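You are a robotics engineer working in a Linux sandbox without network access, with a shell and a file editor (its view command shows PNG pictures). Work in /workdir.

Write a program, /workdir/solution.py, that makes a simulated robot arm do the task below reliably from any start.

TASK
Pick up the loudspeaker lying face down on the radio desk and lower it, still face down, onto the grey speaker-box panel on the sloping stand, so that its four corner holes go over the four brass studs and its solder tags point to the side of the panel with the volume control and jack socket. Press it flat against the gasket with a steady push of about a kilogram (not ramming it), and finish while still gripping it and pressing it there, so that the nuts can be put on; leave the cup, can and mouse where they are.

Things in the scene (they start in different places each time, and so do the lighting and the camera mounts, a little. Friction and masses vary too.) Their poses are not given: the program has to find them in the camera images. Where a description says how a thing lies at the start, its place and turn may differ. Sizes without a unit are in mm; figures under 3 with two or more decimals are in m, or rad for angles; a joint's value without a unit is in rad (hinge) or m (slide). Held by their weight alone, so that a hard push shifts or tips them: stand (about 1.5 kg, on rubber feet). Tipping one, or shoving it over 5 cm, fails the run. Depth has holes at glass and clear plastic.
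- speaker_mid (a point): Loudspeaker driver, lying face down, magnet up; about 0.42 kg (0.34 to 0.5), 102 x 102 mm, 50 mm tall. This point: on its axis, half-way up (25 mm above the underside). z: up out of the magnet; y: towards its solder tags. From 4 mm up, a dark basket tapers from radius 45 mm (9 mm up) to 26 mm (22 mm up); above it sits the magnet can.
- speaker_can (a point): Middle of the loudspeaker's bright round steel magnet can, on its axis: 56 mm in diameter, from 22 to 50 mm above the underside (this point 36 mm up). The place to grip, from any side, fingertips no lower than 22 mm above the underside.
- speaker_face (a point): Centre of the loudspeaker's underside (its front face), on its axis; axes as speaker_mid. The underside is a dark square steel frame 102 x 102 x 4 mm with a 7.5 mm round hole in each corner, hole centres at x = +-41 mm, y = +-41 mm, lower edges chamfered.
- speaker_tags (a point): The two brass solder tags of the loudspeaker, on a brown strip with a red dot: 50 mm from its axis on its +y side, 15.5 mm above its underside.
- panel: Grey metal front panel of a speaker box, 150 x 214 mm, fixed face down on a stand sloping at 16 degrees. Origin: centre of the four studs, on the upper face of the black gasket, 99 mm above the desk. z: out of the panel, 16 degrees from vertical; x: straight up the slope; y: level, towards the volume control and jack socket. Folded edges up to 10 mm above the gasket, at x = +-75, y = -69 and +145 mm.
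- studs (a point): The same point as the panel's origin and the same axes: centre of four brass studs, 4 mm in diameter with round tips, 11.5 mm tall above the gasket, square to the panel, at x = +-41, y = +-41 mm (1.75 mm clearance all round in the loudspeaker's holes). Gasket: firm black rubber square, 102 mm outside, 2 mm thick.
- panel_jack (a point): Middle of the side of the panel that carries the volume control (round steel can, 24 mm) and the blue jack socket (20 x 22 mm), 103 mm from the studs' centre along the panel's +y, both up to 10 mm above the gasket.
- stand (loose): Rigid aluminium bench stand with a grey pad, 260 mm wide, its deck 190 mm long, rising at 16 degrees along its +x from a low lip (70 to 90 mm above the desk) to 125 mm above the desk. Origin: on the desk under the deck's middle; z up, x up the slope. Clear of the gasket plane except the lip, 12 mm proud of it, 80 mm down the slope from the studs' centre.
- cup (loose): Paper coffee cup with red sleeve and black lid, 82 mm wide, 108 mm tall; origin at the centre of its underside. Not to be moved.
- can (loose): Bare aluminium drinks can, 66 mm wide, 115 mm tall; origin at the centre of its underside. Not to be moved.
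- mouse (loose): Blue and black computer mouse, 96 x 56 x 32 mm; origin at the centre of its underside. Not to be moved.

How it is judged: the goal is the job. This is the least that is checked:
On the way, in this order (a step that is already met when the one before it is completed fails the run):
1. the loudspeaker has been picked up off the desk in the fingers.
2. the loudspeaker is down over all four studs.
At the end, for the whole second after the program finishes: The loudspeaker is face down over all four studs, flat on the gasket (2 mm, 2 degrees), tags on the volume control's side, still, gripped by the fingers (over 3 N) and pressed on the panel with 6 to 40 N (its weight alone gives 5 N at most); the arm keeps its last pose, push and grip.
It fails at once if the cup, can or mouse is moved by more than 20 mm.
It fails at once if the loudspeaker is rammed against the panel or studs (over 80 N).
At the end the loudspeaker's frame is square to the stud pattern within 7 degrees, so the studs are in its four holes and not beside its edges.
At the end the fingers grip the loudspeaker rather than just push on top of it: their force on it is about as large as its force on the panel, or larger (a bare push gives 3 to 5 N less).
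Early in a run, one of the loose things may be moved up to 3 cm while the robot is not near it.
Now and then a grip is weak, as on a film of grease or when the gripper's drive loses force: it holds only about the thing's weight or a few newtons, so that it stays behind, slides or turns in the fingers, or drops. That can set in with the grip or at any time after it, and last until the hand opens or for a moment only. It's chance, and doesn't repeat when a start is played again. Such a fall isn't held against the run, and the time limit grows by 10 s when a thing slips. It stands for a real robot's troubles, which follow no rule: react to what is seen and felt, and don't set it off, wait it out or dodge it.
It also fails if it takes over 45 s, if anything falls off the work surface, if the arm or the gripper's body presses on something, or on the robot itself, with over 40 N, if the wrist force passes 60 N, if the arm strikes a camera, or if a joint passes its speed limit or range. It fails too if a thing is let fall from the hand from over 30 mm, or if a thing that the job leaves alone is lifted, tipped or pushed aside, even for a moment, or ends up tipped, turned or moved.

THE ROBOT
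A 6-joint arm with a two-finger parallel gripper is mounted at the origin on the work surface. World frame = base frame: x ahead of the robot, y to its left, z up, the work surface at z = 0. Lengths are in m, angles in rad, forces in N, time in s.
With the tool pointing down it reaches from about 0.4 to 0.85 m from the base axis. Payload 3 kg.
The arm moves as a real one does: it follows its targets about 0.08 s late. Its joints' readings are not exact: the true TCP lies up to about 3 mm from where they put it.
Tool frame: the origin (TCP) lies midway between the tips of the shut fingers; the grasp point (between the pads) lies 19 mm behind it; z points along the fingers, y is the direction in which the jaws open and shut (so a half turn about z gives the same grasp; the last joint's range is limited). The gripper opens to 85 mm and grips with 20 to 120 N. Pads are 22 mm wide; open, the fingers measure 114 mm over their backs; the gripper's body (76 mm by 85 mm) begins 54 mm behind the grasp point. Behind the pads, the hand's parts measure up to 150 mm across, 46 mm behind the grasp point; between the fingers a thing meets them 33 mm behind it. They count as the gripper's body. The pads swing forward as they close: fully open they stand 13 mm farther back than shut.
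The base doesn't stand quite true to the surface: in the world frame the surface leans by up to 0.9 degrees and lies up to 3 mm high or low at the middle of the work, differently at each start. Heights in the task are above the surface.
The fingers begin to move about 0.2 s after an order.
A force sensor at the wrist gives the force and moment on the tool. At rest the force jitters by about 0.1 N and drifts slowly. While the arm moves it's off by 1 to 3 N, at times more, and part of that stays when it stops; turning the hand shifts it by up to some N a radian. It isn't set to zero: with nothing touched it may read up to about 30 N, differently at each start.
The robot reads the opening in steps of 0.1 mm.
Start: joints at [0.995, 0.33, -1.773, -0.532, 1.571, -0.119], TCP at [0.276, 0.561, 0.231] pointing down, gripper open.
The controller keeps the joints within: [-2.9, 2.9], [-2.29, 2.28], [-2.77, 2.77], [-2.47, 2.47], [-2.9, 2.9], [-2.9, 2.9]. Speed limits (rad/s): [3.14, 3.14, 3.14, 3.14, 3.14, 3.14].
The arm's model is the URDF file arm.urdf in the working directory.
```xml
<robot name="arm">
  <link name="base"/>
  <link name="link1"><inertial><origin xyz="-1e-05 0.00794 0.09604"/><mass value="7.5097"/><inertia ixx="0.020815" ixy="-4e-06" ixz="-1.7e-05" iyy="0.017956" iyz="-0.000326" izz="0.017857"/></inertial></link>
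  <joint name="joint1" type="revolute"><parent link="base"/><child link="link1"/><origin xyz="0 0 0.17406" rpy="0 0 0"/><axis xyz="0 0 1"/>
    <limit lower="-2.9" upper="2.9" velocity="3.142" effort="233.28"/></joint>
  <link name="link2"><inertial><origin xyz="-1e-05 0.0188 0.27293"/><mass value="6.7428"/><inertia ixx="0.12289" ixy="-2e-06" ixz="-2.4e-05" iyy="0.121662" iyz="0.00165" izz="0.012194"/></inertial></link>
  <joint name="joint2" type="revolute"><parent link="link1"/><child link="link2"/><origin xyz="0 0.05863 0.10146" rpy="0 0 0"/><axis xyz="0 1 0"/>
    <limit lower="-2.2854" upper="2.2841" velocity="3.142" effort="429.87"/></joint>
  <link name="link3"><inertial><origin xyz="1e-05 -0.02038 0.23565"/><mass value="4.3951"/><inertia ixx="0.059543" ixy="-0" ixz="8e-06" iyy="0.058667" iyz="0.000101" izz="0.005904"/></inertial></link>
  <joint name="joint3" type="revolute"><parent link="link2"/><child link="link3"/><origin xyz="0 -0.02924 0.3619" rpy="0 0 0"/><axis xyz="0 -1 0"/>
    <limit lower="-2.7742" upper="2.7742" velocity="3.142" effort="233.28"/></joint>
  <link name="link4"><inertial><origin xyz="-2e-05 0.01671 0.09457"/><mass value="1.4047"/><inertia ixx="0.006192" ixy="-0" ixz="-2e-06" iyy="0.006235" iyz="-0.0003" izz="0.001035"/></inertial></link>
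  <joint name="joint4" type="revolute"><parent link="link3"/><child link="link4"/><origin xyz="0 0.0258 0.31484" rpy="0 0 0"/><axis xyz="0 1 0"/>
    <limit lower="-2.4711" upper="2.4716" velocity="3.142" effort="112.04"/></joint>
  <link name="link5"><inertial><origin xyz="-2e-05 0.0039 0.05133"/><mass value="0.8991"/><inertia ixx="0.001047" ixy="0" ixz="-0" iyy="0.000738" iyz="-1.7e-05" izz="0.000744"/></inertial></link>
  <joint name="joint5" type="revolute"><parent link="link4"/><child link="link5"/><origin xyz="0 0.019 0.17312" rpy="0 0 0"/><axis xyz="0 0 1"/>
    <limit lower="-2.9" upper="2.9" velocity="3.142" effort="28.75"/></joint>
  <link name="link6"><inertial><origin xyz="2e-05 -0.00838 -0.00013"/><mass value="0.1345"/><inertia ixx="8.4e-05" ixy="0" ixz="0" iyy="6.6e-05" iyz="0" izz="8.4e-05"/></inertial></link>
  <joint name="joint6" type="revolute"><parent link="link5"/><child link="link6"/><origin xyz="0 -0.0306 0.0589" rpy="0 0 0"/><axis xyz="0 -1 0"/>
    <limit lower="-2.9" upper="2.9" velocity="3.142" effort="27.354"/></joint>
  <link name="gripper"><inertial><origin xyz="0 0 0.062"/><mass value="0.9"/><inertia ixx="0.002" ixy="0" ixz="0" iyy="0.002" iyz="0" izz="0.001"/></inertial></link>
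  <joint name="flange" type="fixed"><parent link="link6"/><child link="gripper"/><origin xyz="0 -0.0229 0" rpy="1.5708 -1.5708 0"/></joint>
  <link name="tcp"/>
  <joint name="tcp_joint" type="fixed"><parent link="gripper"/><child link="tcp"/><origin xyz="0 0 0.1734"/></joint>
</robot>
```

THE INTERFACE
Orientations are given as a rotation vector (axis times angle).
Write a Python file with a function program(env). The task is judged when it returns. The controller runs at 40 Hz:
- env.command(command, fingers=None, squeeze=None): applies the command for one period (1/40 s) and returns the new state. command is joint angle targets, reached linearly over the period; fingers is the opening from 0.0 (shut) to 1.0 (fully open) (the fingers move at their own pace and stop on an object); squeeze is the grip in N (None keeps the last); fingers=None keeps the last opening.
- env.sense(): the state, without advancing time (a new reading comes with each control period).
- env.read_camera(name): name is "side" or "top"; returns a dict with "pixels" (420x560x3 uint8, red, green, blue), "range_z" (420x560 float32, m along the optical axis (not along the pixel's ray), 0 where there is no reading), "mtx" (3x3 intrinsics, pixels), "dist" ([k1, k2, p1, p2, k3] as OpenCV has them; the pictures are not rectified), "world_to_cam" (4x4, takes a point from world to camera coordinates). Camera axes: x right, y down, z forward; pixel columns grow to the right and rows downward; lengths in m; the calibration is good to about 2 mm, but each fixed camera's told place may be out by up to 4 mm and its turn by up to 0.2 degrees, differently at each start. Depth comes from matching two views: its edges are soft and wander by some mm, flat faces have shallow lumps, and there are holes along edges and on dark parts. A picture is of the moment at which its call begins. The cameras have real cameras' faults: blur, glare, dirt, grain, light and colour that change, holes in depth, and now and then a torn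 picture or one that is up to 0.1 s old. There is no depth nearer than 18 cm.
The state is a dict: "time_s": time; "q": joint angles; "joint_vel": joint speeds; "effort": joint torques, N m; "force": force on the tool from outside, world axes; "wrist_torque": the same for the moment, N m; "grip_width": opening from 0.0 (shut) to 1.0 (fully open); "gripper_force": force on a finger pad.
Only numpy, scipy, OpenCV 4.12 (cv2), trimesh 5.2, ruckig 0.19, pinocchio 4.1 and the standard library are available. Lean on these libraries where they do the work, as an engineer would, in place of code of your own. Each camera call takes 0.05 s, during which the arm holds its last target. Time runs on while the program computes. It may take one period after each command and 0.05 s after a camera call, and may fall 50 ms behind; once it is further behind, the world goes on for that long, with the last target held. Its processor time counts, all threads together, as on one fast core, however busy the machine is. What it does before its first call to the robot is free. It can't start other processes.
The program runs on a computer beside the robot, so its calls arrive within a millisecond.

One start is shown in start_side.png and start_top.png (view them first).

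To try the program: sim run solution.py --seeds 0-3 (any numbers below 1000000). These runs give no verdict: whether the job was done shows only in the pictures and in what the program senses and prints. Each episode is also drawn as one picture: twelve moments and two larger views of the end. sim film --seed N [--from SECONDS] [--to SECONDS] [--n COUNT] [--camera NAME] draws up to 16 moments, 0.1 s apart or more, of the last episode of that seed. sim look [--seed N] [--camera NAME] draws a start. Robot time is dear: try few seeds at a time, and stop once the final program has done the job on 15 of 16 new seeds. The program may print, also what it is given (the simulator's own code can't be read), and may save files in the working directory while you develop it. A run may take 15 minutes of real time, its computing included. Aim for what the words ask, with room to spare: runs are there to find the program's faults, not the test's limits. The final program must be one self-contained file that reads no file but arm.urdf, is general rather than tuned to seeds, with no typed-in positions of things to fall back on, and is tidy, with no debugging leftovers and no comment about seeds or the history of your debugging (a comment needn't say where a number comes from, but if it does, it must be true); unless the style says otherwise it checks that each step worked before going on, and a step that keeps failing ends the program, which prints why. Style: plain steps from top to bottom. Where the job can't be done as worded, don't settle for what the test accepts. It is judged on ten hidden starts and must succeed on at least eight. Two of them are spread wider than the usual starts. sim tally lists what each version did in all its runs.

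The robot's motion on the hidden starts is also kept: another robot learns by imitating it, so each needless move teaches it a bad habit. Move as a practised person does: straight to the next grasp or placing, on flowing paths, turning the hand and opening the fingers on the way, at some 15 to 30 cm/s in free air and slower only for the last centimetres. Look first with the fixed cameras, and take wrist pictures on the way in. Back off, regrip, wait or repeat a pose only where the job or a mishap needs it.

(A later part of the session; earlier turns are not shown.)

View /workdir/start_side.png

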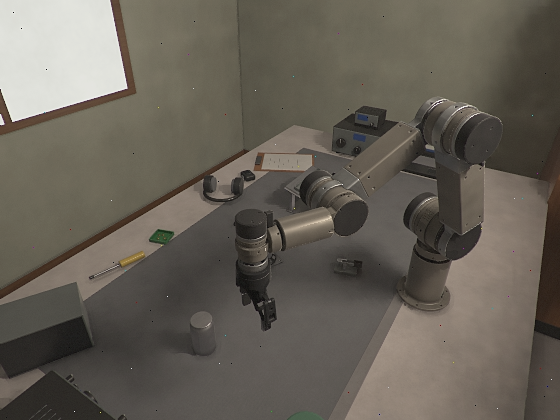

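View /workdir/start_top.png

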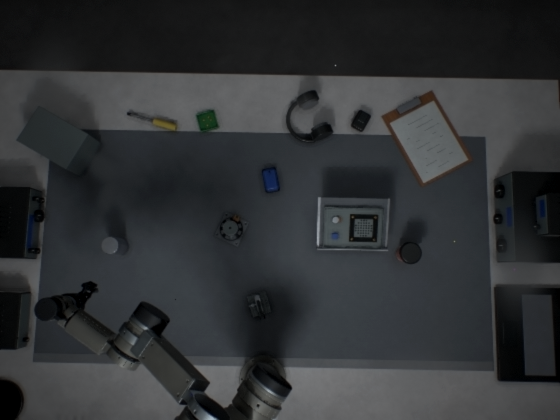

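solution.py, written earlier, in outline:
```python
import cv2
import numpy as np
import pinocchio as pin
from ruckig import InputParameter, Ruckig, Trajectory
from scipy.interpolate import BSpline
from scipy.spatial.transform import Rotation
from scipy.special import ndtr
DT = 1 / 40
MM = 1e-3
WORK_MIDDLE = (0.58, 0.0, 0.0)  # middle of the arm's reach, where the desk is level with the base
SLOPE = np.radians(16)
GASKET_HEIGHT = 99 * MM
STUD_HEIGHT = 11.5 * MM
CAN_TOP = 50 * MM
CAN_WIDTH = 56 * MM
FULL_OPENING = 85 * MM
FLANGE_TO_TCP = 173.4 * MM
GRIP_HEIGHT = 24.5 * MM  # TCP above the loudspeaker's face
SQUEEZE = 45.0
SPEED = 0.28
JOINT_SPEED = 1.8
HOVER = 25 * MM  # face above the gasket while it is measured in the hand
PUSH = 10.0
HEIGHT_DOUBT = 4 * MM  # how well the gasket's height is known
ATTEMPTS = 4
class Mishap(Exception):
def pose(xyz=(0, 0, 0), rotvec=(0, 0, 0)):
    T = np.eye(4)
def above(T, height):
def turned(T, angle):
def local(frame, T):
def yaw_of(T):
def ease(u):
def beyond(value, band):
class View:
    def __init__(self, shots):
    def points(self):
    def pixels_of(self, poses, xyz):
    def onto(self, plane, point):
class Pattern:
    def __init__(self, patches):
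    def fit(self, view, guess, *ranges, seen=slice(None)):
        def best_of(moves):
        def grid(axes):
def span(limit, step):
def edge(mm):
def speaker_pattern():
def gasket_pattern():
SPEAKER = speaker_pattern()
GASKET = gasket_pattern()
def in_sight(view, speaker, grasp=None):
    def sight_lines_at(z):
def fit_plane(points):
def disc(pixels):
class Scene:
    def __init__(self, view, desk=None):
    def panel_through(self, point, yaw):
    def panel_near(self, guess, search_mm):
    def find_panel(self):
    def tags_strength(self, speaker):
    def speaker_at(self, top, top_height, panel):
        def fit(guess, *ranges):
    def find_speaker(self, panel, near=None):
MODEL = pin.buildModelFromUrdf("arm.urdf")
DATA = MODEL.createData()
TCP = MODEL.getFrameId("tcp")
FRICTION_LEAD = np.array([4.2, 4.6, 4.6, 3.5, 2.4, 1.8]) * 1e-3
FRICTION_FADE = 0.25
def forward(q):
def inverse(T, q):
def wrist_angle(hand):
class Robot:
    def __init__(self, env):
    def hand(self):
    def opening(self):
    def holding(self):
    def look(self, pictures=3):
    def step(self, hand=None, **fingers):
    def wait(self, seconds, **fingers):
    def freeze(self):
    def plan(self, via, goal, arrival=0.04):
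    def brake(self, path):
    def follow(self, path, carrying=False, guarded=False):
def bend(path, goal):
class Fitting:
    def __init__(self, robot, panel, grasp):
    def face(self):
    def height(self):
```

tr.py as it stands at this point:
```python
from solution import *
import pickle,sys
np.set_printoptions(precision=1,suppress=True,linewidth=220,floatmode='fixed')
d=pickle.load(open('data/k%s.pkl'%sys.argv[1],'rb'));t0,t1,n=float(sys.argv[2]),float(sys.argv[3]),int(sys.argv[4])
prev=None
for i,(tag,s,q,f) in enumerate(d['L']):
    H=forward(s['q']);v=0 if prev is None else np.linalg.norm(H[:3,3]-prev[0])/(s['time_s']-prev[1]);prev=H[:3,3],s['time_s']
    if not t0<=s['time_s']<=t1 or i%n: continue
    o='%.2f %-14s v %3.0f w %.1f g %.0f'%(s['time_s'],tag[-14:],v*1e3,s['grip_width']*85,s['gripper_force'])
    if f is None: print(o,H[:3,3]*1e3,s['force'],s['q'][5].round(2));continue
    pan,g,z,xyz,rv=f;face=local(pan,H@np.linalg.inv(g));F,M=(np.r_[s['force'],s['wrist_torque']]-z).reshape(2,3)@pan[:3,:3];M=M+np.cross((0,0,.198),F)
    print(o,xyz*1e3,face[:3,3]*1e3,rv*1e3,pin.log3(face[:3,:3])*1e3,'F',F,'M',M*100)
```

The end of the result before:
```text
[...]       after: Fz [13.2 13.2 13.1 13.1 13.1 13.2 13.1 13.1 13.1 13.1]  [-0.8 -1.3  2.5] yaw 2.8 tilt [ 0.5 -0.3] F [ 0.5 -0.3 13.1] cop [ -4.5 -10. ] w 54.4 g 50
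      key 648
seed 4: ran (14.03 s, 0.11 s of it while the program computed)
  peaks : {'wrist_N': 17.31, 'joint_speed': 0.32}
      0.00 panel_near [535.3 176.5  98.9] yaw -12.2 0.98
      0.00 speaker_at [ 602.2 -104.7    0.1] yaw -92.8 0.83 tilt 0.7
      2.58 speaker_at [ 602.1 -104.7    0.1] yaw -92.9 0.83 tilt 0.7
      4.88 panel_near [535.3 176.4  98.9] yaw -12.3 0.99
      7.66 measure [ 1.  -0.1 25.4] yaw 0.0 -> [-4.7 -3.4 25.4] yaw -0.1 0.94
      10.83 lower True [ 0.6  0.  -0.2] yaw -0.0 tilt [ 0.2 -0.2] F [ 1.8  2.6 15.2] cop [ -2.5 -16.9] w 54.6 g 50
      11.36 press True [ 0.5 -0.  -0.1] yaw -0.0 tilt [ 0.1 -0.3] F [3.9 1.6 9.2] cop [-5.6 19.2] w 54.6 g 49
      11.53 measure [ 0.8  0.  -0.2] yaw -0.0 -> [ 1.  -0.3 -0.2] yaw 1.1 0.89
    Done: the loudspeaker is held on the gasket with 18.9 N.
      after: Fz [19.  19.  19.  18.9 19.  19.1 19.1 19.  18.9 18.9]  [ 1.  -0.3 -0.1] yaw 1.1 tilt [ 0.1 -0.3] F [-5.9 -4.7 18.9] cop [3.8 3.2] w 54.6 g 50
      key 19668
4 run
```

```bash
cd /workdir; python tr.py 8696 4.3 5.3 1 | cut -c1-110; cat > c1.py <<'E'
from solution import *
import pickle,glob
np.set_printoptions(precision=1,suppress=True,linewidth=220)
def rect(v,T,h=70,s=2.5):
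    y,x=np.mgrid[-h:h:1/s,-h:h:1/s];u,w=v.pixels_of(T[None],np.c_[x.ravel(),y.ravel(),0*x.ravel()]*MM)
    I=cv2.remap(v.rgb,u.reshape(x.shape),w.reshape(x.shape),cv2.INTER_CUBIC)
    I=cv2.normalize(np.sqrt(I.clip(0)),None,0,255,cv2.NORM_MINMAX).astype('uint8')[:,:,::-1].copy()
    cv2.circle(I,(int(h*s),)*2,int(38*s),(0,0,255),1);return I
def cap(H,z):
    T=above(H,-z);n=-H[:3,2];x=np.cross([0,1,0],n);x/=np.linalg.norm(x);T[:3,:3]=np.c_[x,np.cross(n,x),n];return T
Z=.285;A=[]
for f in sorted(glob.glob('data/g*.pkl')):
    d=pickle.load(open(f,'rb'));v=View(d['top'][:3]);H=forward(d['s']['q']);A.append(rect(v,cap(H,Z)))
A+=[A[0]*0]*2
for f in sorted(glob.glob('data/r*.pkl')):
    d=pickle.load(open(f,'rb'))
    for n in('open','hover'):
        p=d['pics'][n];v=View(p['top'][:1]);A.append(rect(v,cap(p['T'],Z)))
        L=(np.c_[View(p['top']+p['top'][:1]).points().reshape(-1,3),np.ones(420*560)]@np.linalg.inv(p['T']).T);m=(np.hypot(L[:,0],L[:,1])<.02)&(L[:,2]<-.2);print(f,n,np.median(L[m,2])*1e3)
A+=[A[0]*0]*2
cv2.imwrite('pics/t.png',np.vstack([np.hstack(A[i:i+5]) for i in range(0,20,5)]))
E
python c1.py
```

View /workdir/pics/t.png

```text
4.30 p/shut_fingers v   4 w 85.0 g 0 [ 658.2 -129.0   23.5] [  9.5  16.5 -28.3] -0.29
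4.33 p/shut_fingers v   1 w 85.0 g 0 [ 658.2 -129.1   23.4] [  9.4  16.5 -28.6] -0.29
4.35 p/shut_fingers v   1 w 85.0 g 0 [ 658.3 -129.1   23.5] [  9.5  16.4 -28.3] -0.29
4.38 p/shut_fingers v   2 w 85.0 g 0 [ 658.2 -129.0   23.4] [  9.5  16.5 -28.4] -0.29
4.40 p/shut_fingers v   1 w 85.0 g 0 [ 658.2 -129.1   23.4] [  9.4  16.5 -28.3] -0.29
4.42 p/shut_fingers v   1 w 85.0 g 0 [ 658.3 -129.1   23.5] [  9.4  16.5 -28.4] -0.29
4.45 p/shut_fingers v   1 w 85.0 g 0 [ 658.2 -129.1   23.4] [  9.5  16.5 -28.4] -0.29
4.47 p/shut_fingers v   0 w 83.7 g 0 [ 658.2 -129.1   23.4] [  9.5  16.6 -28.6] -0.29
4.50 p/shut_fingers v   2 w 81.9 g 0 [ 658.3 -129.1   23.5] [  9.5  16.5 -28.4] -0.29
4.53 p/shut_fingers v   6 w 80.3 g 0 [ 658.3 -128.9   23.5] [  9.6  16.1 -27.7] -0.29
4.55 p/shut_fingers v  10 w 78.5 g 0 [ 658.4 -128.7   23.5] [  9.7  16.8 -28.5] -0.29
4.58 p/shut_fingers v   6 w 76.8 g 0 [ 658.4 -128.5   23.5] [ 10.0  17.7 -27.8] -0.29
4.60 p/shut_fingers v   7 w 75.0 g 0 [ 658.4 -128.7   23.5] [  9.8  17.2 -28.2] -0.29
4.62 p/shut_fingers v  10 w 73.2 g 0 [ 658.3 -128.9   23.5] [  9.5  15.8 -27.8] -0.29
4.65 p/shut_fingers v   5 w 71.5 g 0 [ 658.3 -129.1   23.4] [  9.4  16.4 -28.5] -0.29
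4.67 p/shut_fingers v   4 w 69.7 g 0 [ 658.3 -129.1   23.5] [  9.6  16.5 -27.8] -0.29
4.70 p/shut_fingers v   1 w 68.0 g 0 [ 658.3 -129.1   23.5] [  9.3  16.6 -28.2] -0.29
4.72 p/shut_fingers v   1 w 66.2 g 0 [ 658.3 -129.1   23.5] [  9.7  16.7 -27.9] -0.29
4.75 p/shut_fingers v   0 w 64.4 g 0 [ 658.3 -129.1   23.5] [  9.5  16.2 -27.9] -0.29
4.78 p/shut_fingers v   1 w 62.7 g 0 [ 658.3 -129.1   23.5] [  9.4  16.5 -28.1] -0.29
4.80 p/shut_fingers v   1 w 60.9 g 0 [ 658.3 -129.1   23.4] [  9.6  16.5 -28.0] -0.29
4.83 p/shut_fingers v   2 w 59.3 g 0 [ 658.3 -129.1   23.5] [  9.4  16.6 -28.3] -0.29
4.85 p/shut_fingers v   2 w 57.5 g 0 [ 658.3 -129.1   23.5] [  9.6  16.3 -28.0] -0.29
4.88 p/shut_fingers v   2 w 55.8 g 1 [ 658.3 -129.1   23.5] [  9.9  16.4 -27.7] -0.29
4.90 p/shut_fingers v  18 w 54.6 g 46 [ 658.6 -129.3   23.8] [  7.8  16.0 -19.8] -0.29
4.97 carry/follow   v   2 w 54.6 g 47 [ 658.7 -129.3   23.8] [  8.3  16.9 -27.5] -0.29
5.00 carry/follow   v   3 w 54.6 g 47 [ 658.7 -129.3   23.9] [  8.3  17.0 -27.4] -0.29
5.03 carry/follow   v   3 w 54.6 g 47 [ 658.7 -129.4   23.8] [  8.3  17.0 -27.5] -0.29
5.05 carry/follow   v   2 w 54.6 g 47 [ 658.7 -129.3   23.8] [  8.8  16.7 -27.7] -0.29
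5.08 carry/follow   v   2 w 54.6 g 47 [ 658.7 -129.4   23.9] [  9.3  16.3 -28.0] -0.29
5.10 carry/follow   v   4 w 54.6 g 48 [ 658.7 -129.4   24.0] [  8.1  16.7 -34.9] -0.29
5.12 carry/follow   v  28 w 54.6 g 48 [ 658.9 -129.4   24.7] [  9.1  16.2 -33.6] -0.29
5.15 carry/follow   v  39 w 54.6 g 48 [ 658.9 -129.4   25.6] [  8.8  16.2 -34.3] -0.29
5.17 carry/follow   v  55 w 54.6 g 48 [ 658.7 -129.4   27.0] [  9.0  15.4 -34.0] -0.29
5.20 carry/follow   v  75 w 54.6 g 48 [ 658.3 -129.2   28.8] [  9.1  15.9 -34.7] -0.29
5.22 carry/follow   v 102 w 54.6 g 48 [ 658.1 -129.2   31.4] [  9.7  15.8 -34.5] -0.29
5.25 carry/follow   v 132 w 54.6 g 48 [ 657.9 -129.1   34.7] [  8.9  15.4 -34.4] -0.29
5.28 carry/follow   v 162 w 54.6 g 48 [ 658.0 -129.2   38.7] [  9.1  15.8 -34.6] -0.29
5.30 carry/follow   v 187 w 54.6 g 48 [ 658.1 -129.2   43.4] [ 10.2  16.1 -34.3] -0.29
data/ra_128.pkl open -293.1524211364986
data/ra_128.pkl hover -292.5865751434806
data/ra_191.pkl open -290.7517159911597
data/ra_191.pkl hover -288.95592318875333
data/rb_104.pkl open -296.4284342191946
data/rb_104.pkl hover -294.8954441926482
data/rb_141.pkl open -292.0283241876421
data/rb_141.pkl hover -293.16839925651504
```

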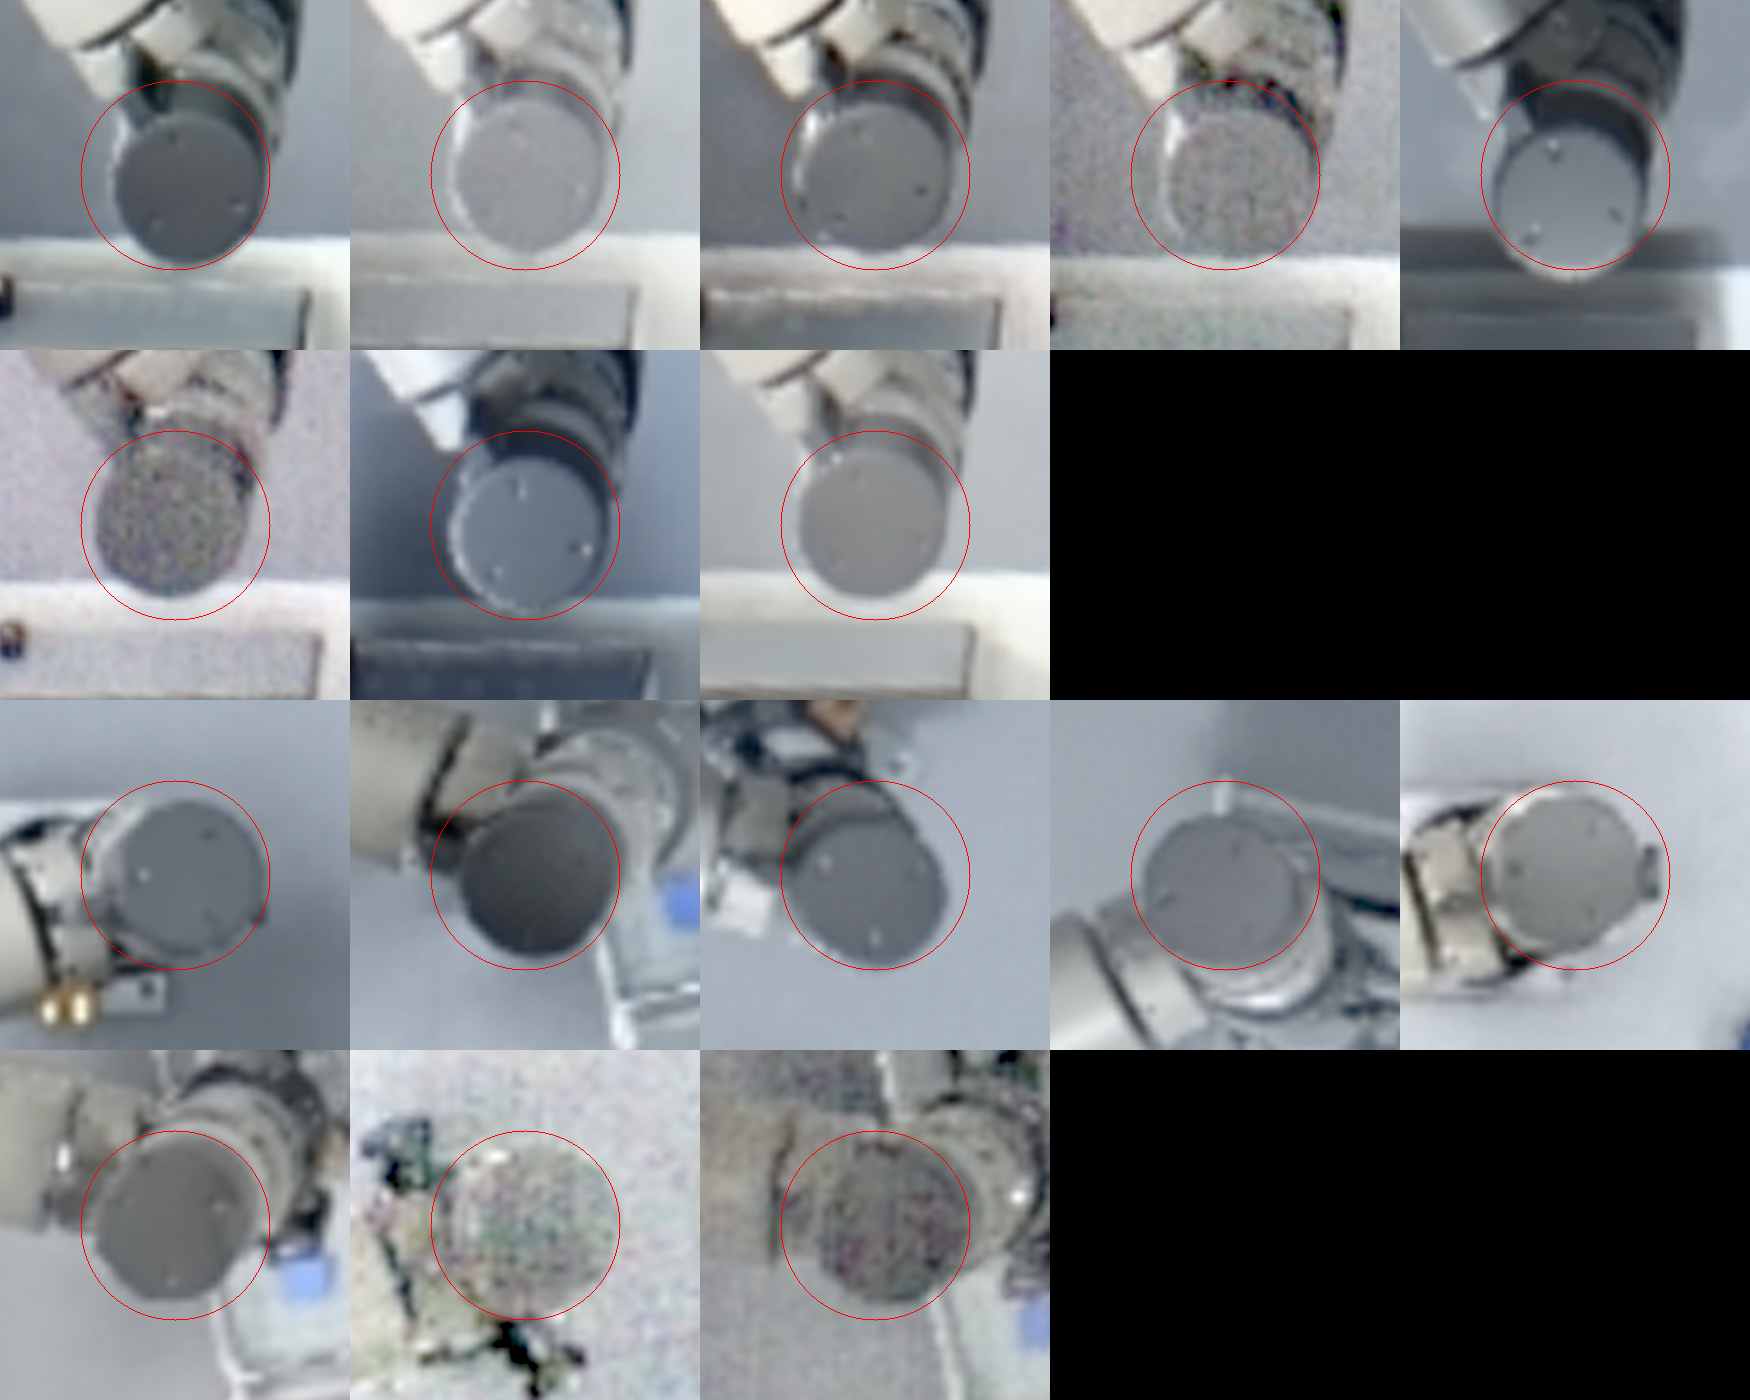

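```bash
cd /workdir; python tr.py 8696 5.3 8 4 | cut -c1-110; cat > hv.py <<'E'
from solution import *
import pickle,sys
rows=[]
for k in sys.argv[1:]:
    d=pickle.load(open('data/k%s.pkl'%k,'rb'));P=d['P'];L=d['L'];ts=sorted({t for t,_ in P});row=[]
    for t in ts:
        sh=[p for tt,p in P if tt==t]
        l=[l for l in L if l[1]['time_s']<=t]
        nxt=[l for l in L if l[1]['time_s']>t and l[3] is not None]
        if not l or len(sh)<3 or not(l[-1][3] or 'tare' in l[-1][0]): continue
        pan,g=(nxt[0] if nxt else l[-1])[3][:2];S=forward(l[-1][1]['q'])@np.linalg.inv(g);v=View(sh[:3])
        y,x=np.mgrid[-75:75:.4,-75:75:.4];z=np.interp(np.hypot(x,y),[26,45,46],[22,9,4])
        u,w=v.pixels_of(S[None],np.c_[x.ravel(),y.ravel(),z.ravel()]*MM)
        I=cv2.remap(v.rgb,u.reshape(x.shape),w.reshape(x.shape),cv2.INTER_CUBIC);I=cv2.normalize(np.sqrt(I.clip(0)),None,0,255,cv2.NORM_MINMAX).astype('uint8')[:,:,::-1].copy()
        for a in(-41,41):
            for b in(-41,41): cv2.circle(I,(int((a+75)*2.5),int((b+75)*2.5)),16,(0,0,255),1)
        cv2.putText(I,'%s %.1f'%(k,t),(5,15),0,.5,(0,255,255));row.append(I)
    row=row[:1]+row[-1:]
    H=forward(L[-1][1]['q']);c=d['side'];p=c['mtx']@c['world_to_cam'][:3]@H[:,3];p=p[:2]/p[2]
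    I=cv2.resize(cv2.getRectSubPix(c['pixels'],(62,62),tuple(p)),(375,375),interpolation=cv2.INTER_CUBIC);row.append(cv2.normalize(np.sqrt(I.astype('f4')),None,0,255,cv2.NORM_MINMAX).astype('uint8')[:,:,::-1])
    row+=[row[0]*0]*(3-len(row));rows.append(np.hstack(row))
if len(rows)%2: rows.append(rows[0]*0)
cv2.imwrite('pics/t.png',np.vstack([np.hstack(rows[i:i+2]) for i in range(0,len(rows),2)]))
E
python hv.py 8696 2549 648 19668 7925
```

View /workdir/pics/t.png

```text
5.30 carry/follow   v 187 w 54.6 g 48 [ 658.1 -129.2   43.4] [ 10.2  16.1 -34.3] -0.29
5.40 carry/follow   v 249 w 54.6 g 48 [ 657.8 -129.0   66.2] [  8.8  16.9 -34.7] -0.29
5.50 carry/follow   v 271 w 54.6 g 48 [ 657.0 -128.8   93.1] [  9.0  15.7 -32.7] -0.29
5.60 carry/follow   v 287 w 54.6 g 48 [ 655.7 -128.2  121.3] [  9.7  14.3 -31.3] -0.28
5.70 carry/follow   v 277 w 54.6 g 48 [ 651.4 -121.7  147.4] [ 10.1  14.7 -31.9] -0.26
5.80 carry/follow   v 274 w 54.6 g 48 [ 643.6 -107.0  169.1] [ 10.9  15.0 -30.1] -0.22
5.90 carry/follow   v 275 w 54.6 g 48 [632.1 -85.8 182.1] [  9.5  14.6 -31.0] -0.18
6.00 carry/follow   v 275 w 54.6 g 48 [619.8 -62.9 190.3] [ 10.3  16.7 -31.8] -0.13
6.10 carry/follow   v 273 w 54.6 g 48 [607.0 -39.2 195.6] [  9.7  16.7 -32.0] -0.08
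6.20 carry/follow   v 273 w 54.6 g 48 [594.2 -15.2 199.4] [  9.3  16.0 -32.1] -0.02
6.30 carry/follow   v 274 w 54.6 g 48 [581.4   8.8 202.2] [  8.5  15.3 -32.3] 0.04
6.40 carry/follow   v 274 w 54.6 g 48 [568.5  32.9 204.2] [  9.1  16.2 -33.0] 0.1
6.50 carry/follow   v 275 w 54.6 g 48 [555.7  57.2 205.5] [  8.2  15.7 -32.9] 0.17
6.60 carry/follow   v 276 w 54.6 g 48 [542.7  81.6 206.2] [  9.0  15.5 -32.6] 0.24
6.70 carry/follow   v 278 w 54.6 g 48 [529.8 106.2 206.1] [ 10.7  16.0 -31.8] 0.3
6.80 carry/follow   v 280 w 54.6 g 48 [516.9 131.0 205.3] [  8.9  15.8 -32.7] 0.37
6.90 carry/follow   v 280 w 54.6 g 48 [504.2 155.9 203.4] [  8.8  15.9 -31.2] 0.43
7.00 carry/follow   v 280 w 54.6 g 48 [492.3 180.8 199.5] [  8.4  17.9 -32.0] 0.49
7.10 carry/follow   v 202 w 54.6 g 48 [484.0 200.8 191.1] [  8.4  18.2 -31.0] 0.54
7.20 carry/follow   v 139 w 54.6 g 48 [482.6 210.1 178.7] [  8.7  17.5 -32.6] 0.55
7.30 carry/follow   v 102 w 54.6 g 48 [484.4 212.1 167.5] [  9.5  15.7 -33.1] 0.56
7.40 carry/follow   v  72 w 54.6 g 48 [486.1 212.6 159.3] [  9.4  16.2 -32.4] 0.56
7.50 carry/follow   v  47 w 54.6 g 48 [487.2 213.0 153.8] [  9.6  16.3 -32.6] 0.56
7.60 carry/follow   v  25 w 54.6 g 48 [487.7 213.2 150.6] [  9.6  16.4 -32.8] 0.56
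7.70 carry/follow   v  10 w 54.6 g 48 [488.0 213.1 149.3] [  9.6  16.3 -32.7] 0.56
7.80 _on_studs/tare v  12 w 54.6 g 48 [487.7 212.9 148.7] [  9.5  16.6 -32.7] 0.56
```

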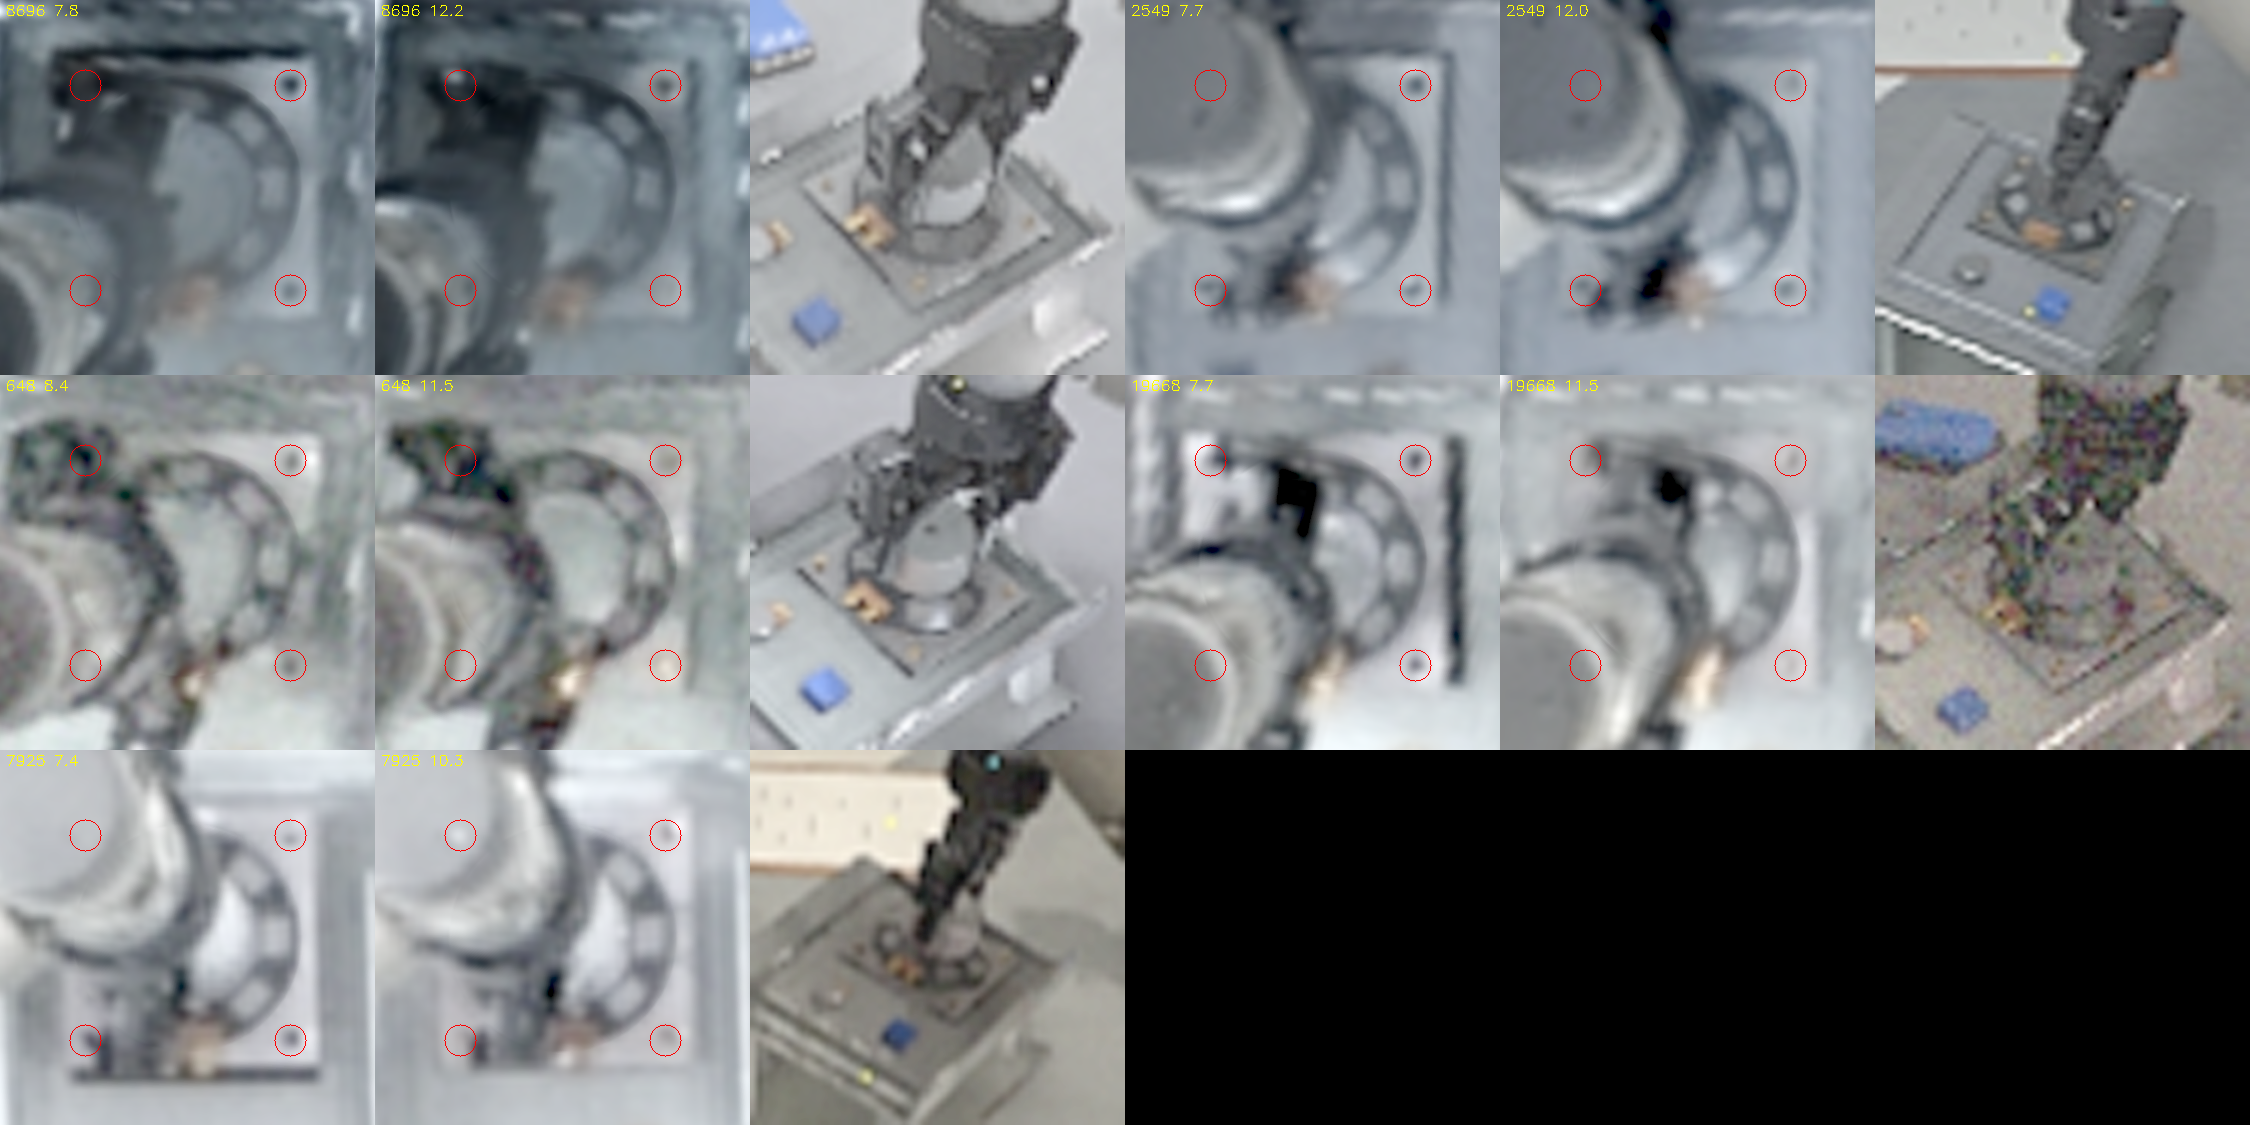

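```bash
cd /workdir; cat > c2.py <<'E'
from solution import *
import pickle
np.set_printoptions(precision=1,suppress=True,linewidth=220)
d=pickle.load(open('data/k8696.pkl','rb'));P=d['P'];L=d['L']
s=Scene(View([p for _,p in P[:3]]));S=s.find_speaker(np.eye(4));A=[]
r=pickle.load(open('data/ra_128.pkl','rb'))
for sh in(P[0][1],P[4][1],r['pics']['open']['top'][0],r['pics']['shut']['top'][0]):
    v=View([sh]);y,x=np.mgrid[-75:75:.33,-75:75:.33];u,w=v.pixels_of(S[None],np.c_[x.ravel(),y.ravel(),0*x.ravel()+4]*MM)
    I=cv2.remap(v.rgb,u.reshape(x.shape),w.reshape(x.shape),cv2.INTER_CUBIC);I=cv2.normalize(I,None,0,255,cv2.NORM_MINMAX).astype('uint8')[:,:,::-1].copy()
    for a in(-41,41):
        for b in(-41,41): cv2.circle(I,(int((a+75)/.33),int((b+75)/.33)),16,(0,0,255),1)
    A.append(I)
cv2.imwrite('pics/t.png',np.hstack(A))
for tag,s,q,f in L[160:320:2]: print('%.2f'%s['time_s'],s['force'],s['wrist_torque']*100,round(s['grip_width']*85,1),round(s['gripper_force'],1))
E
python c2.py
```

View /workdir/pics/t.png

```text
4.35 [  9.5  16.4 -28.3] [ 29.6 -24.5  -4.4] 85.0 0.0
4.40 [  9.4  16.5 -28.3] [ 30.  -25.6  -5.2] 85.0 0.0
4.45 [  9.5  16.5 -28.4] [ 27.1 -24.6  -5. ] 85.0 0.0
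4.50 [  9.5  16.5 -28.4] [ 29.3 -25.1  -4.8] 81.9 0.0
4.55 [  9.7  16.8 -28.5] [ 28.  -27.   -5.2] 78.5 0.0
4.60 [  9.8  17.2 -28.2] [ 34.5 -26.4  -5.4] 75.0 0.0
4.65 [  9.4  16.4 -28.5] [ 27.9 -24.4  -3.3] 71.5 0.0
4.70 [  9.3  16.6 -28.2] [ 29.4 -25.7  -4.1] 68.0 0.0
4.75 [  9.5  16.2 -27.9] [ 28.7 -26.9  -2.6] 64.4 0.0
4.80 [  9.6  16.5 -28. ] [ 27.8 -25.5  -4.3] 60.9 0.0
4.85 [  9.6  16.3 -28. ] [ 27.7 -26.6  -5.3] 57.5 0.0
4.90 [  7.8  16.  -19.8] [30.3  7.3 -3. ] 54.6 46.1
5.00 [  8.3  17.  -27.4] [38.8 -5.3 -2.2] 54.6 47.4
5.05 [  8.8  16.7 -27.7] [ 34.4 -15.8  -7.3] 54.6 47.4
5.10 [  8.1  16.7 -34.9] [30.4 -8.  -3.8] 54.6 48.3
5.15 [  8.8  16.2 -34.3] [ 29.5 -22.   -3.3] 54.6 48.3
5.20 [  9.1  15.9 -34.7] [ 29.6 -20.4  -6.8] 54.6 48.3
5.25 [  8.9  15.4 -34.4] [ 28.3 -16.1  -5. ] 54.6 48.3
5.30 [ 10.2  16.1 -34.3] [ 27.9 -25.7  -2.5] 54.6 48.3
5.35 [  9.8  16.3 -32.9] [ 26.9 -25.8  -5.4] 54.6 48.3
5.40 [  8.8  16.9 -34.7] [ 27.3 -21.3  -5.2] 54.6 48.3
5.45 [  9.3  16.3 -32.6] [ 28.1 -26.9  -5.1] 54.6 48.3
5.50 [  9.   15.7 -32.7] [ 26.8 -25.6  -5.3] 54.6 48.3
5.55 [  9.3  16.9 -32.2] [ 28.6 -20.5  -3.2] 54.6 48.3
5.60 [  9.7  14.3 -31.3] [  2.7 -25.9  -2.6] 54.6 48.3
5.65 [  9.3  15.3 -32.1] [ 19.8 -21.4  -2.7] 54.6 48.3
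5.70 [ 10.1  14.7 -31.9] [ 16.5 -20.   -3.7] 54.6 48.3
5.75 [ 10.3  14.5 -31.2] [ 19.5 -21.5  -3.1] 54.6 48.3
5.80 [ 10.9  15.  -30.1] [ 20.  -24.2  -2.6] 54.6 48.3
5.85 [  9.6  15.5 -32.7] [27.1 -7.6 -1.6] 54.6 48.3
5.90 [  9.5  14.6 -31. ] [28.8 -8.2 -0.4] 54.6 48.3
5.95 [ 10.6  16.  -31.4] [31.8 -6.   1. ] 54.6 48.3
6.00 [ 10.3  16.7 -31.8] [33.  -0.3  2.2] 54.6 48.3
6.05 [  9.4  16.3 -32.2] [34.3  3.   2. ] 54.6 48.3
6.10 [  9.7  16.7 -32. ] [33.8  4.9  6.8] 54.6 48.3
6.15 [  9.1  16.5 -31.9] [36.3  9.   6.6] 54.6 48.3
6.20 [  9.3  16.  -32.1] [35.8 11.1  5. ] 54.6 48.3
6.25 [  8.7  15.9 -32.2] [39.8 14.7  7.6] 54.6 48.3
6.30 [  8.5  15.3 -32.3] [38.5 19.7  8.3] 54.6 48.3
6.35 [  9.   15.8 -31.9] [38.  23.2  8.7] 54.6 48.3
6.40 [  9.1  16.2 -33. ] [38.6 25.4  9.3] 54.6 48.3
6.45 [  9.3  16.5 -32.7] [39.1 30.6  9.7] 54.6 48.3
6.50 [  8.2  15.7 -32.9] [38.2 34.4 10.4] 54.6 48.3
6.55 [  8.3  15.3 -32.7] [40.8 34.3 11.3] 54.6 48.3
6.60 [  9.   15.5 -32.6] [41.2 36.3 11.1] 54.6 48.3
6.65 [ 10.1  15.8 -32.6] [40.8 41.4 13. ] 54.6 48.3
6.70 [ 10.7  16.  -31.8] [43.4 41.8 13.7] 54.6 48.3
6.75 [  9.3  15.8 -32.2] [43.8 44.5 15.1] 54.6 48.3
6.80 [  8.9  15.8 -32.7] [44.6 47.2 13.7] 54.6 48.3
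6.85 [ 10.1  16.  -31.5] [46.5 46.8 14.6] 54.6 48.3
6.90 [  8.8  15.9 -31.2] [42.4 49.7 16.1] 54.6 48.3
6.95 [  8.8  16.  -30.1] [42.1 44.6 15.9] 54.6 48.3
7.00 [  8.4  17.9 -32. ] [61.9 59.7 20.8] 54.6 48.3
7.05 [  8.3  16.9 -31.3] [54.8 60.9 20.7] 54.6 48.3
7.10 [  8.4  18.2 -31. ] [62.9 61.8 21.8] 54.6 48.3
7.15 [  8.7  18.1 -31.3] [62.1 59.  20.8] 54.6 48.3
7.20 [  8.7  17.5 -32.6] [57.  57.6 19.6] 54.6 48.3
7.25 [  9.1  16.8 -33.6] [49.5 54.1 17. ] 54.6 48.3
7.30 [  9.5  15.7 -33.1] [41.  51.6 15.3] 54.6 48.3
7.35 [  9.8  16.2 -32.4] [46.5 52.2 17.7] 54.6 48.3
7.40 [  9.4  16.2 -32.4] [45.6 50.6 16.9] 54.6 48.3
7.45 [  9.5  16.3 -32.9] [44.4 51.7 16.6] 54.6 48.3
7.50 [  9.6  16.3 -32.6] [44.6 50.8 16.5] 54.6 48.3
7.55 [  9.8  16.5 -32.7] [45.6 51.6 15.2] 54.6 48.3
7.60 [  9.6  16.4 -32.8] [45.3 51.5 16.5] 54.6 48.3
7.65 [  9.5  16.2 -32.7] [44.8 52.  16.5] 54.6 48.3
7.70 [  9.6  16.3 -32.7] [43.9 50.9 16.1] 54.6 48.3
7.75 [ 10.6  16.9 -32. ] [49.5 37.7 19.5] 54.6 48.3
7.80 [  9.5  16.6 -32.7] [45.7 54.7 17. ] 54.6 48.3
7.85 [  9.5  16.3 -32.7] [45.9 53.7 16.6] 54.6 48.3
8.05 [  9.6  16.6 -32.6] [46.3 52.6 16.5] 54.6 48.3
8.10 [  9.7  16.6 -32.4] [46.  53.2 15.6] 54.6 48.3
8.15 [ 10.6  17.  -31.7] [52.7 39.8 20.6] 54.6 48.3
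8.20 [  9.5  16.3 -32.1] [46.1 51.4 15.5] 54.6 48.3
8.25 [  9.5  15.8 -32. ] [43.3 51.2 16.8] 54.6 48.3
8.30 [  9.7  16.  -32. ] [45.  49.6 16.9] 54.6 48.3
8.35 [  9.1  15.6 -31.9] [43.9 51.3 15.8] 54.6 48.3
8.40 [  9.1  16.1 -32.2] [45.3 54.3 18. ] 54.6 48.3
8.45 [  9.   16.2 -32.3] [44.9 55.3 17.8] 54.6 48.3
8.50 [  9.4  16.3 -32.6] [44.9 55.2 15. ] 54.6 48.3
```

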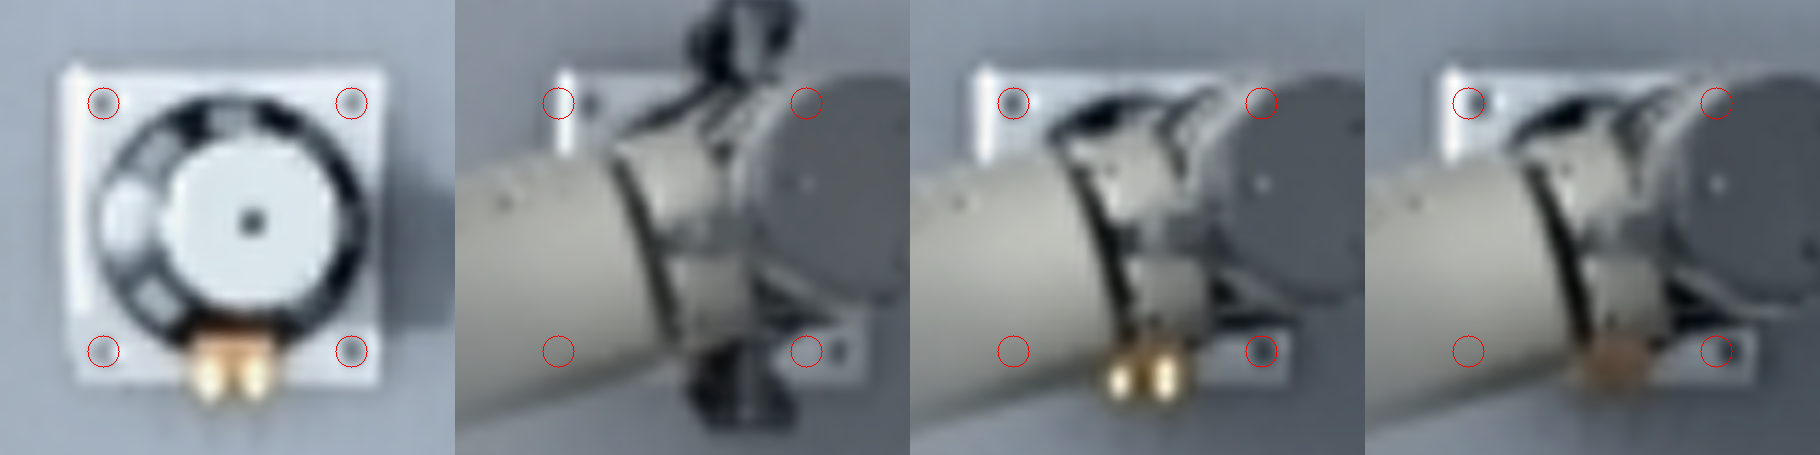

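```bash
cd /workdir; sim film --seed 0 --from 2.2 --to 5.2 --n 16 --camera top; python tr.py 8696 2.4 4.3 4 | cut -c1-110
```

```text
picture: /workdir/pics/part_0_0.png
2.40 pick_up/follow v 277 w 85.0 g 0 [520.3 113.8 198.9] [  9.2  16.7 -29.0] -0.26
2.50 pick_up/follow v 276 w 85.0 g 0 [533.4  89.8 194.7] [  8.8  16.6 -28.7] -0.25
2.60 pick_up/follow v 277 w 85.0 g 0 [546.6  65.9 190.0] [  8.9  15.9 -28.5] -0.24
2.75 pick_up/follow v 162 w 85.0 g 0 [562.0  38.8 184.0] [  8.6  18.7 -28.6] -0.22
2.85 pick_up/follow v 268 w 85.0 g 0 [574.2  18.2 178.8] [  9.4  15.9 -27.8] -0.22
2.95 pick_up/follow v 280 w 85.0 g 0 [587.2  -5.3 171.8] [  9.7  16.6 -27.7] -0.21
3.05 pick_up/follow v 279 w 85.0 g 0 [600.2 -28.7 163.7] [  9.4  15.7 -27.6] -0.21
3.15 pick_up/follow v 280 w 85.0 g 0 [613.0 -51.6 154.0] [  9.6  16.4 -28.4] -0.21
3.25 pick_up/follow v 280 w 85.0 g 0 [625.3 -73.6 142.0] [  9.5  16.0 -27.7] -0.23
3.35 pick_up/follow v 279 w 85.0 g 0 [636.8 -94.0 126.9] [  9.1  15.0 -27.7] -0.24
3.45 pick_up/follow v 278 w 85.0 g 0 [ 646.5 -111.3  107.5] [  9.3  15.9 -27.0] -0.26
3.55 pick_up/follow v 252 w 85.0 g 0 [ 652.7 -122.9   84.2] [  9.9  15.1 -29.4] -0.28
3.65 pick_up/follow v 183 w 85.0 g 0 [ 655.2 -127.5   63.9] [  9.1  16.0 -29.3] -0.28
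3.75 pick_up/follow v 127 w 85.0 g 0 [ 656.1 -128.9   49.2] [  9.2  16.4 -29.1] -0.28
3.85 pick_up/follow v  93 w 85.0 g 0 [ 657.1 -129.0   38.8] [  9.6  16.1 -28.3] -0.28
3.95 pick_up/follow v  64 w 85.0 g 0 [ 657.7 -129.0   31.2] [  9.2  16.6 -28.8] -0.28
4.05 pick_up/follow v  37 w 85.0 g 0 [ 657.9 -129.0   26.5] [  9.3  16.5 -28.6] -0.29
4.15 pick_up/follow v  14 w 85.0 g 0 [ 658.2 -129.1   24.3] [  9.3  16.4 -28.5] -0.29
4.25 p/shut_fingers v   4 w 85.0 g 0 [ 658.3 -129.1   23.6] [  9.5  16.5 -28.3] -0.29
```

View /workdir/pics/part_0_0.png

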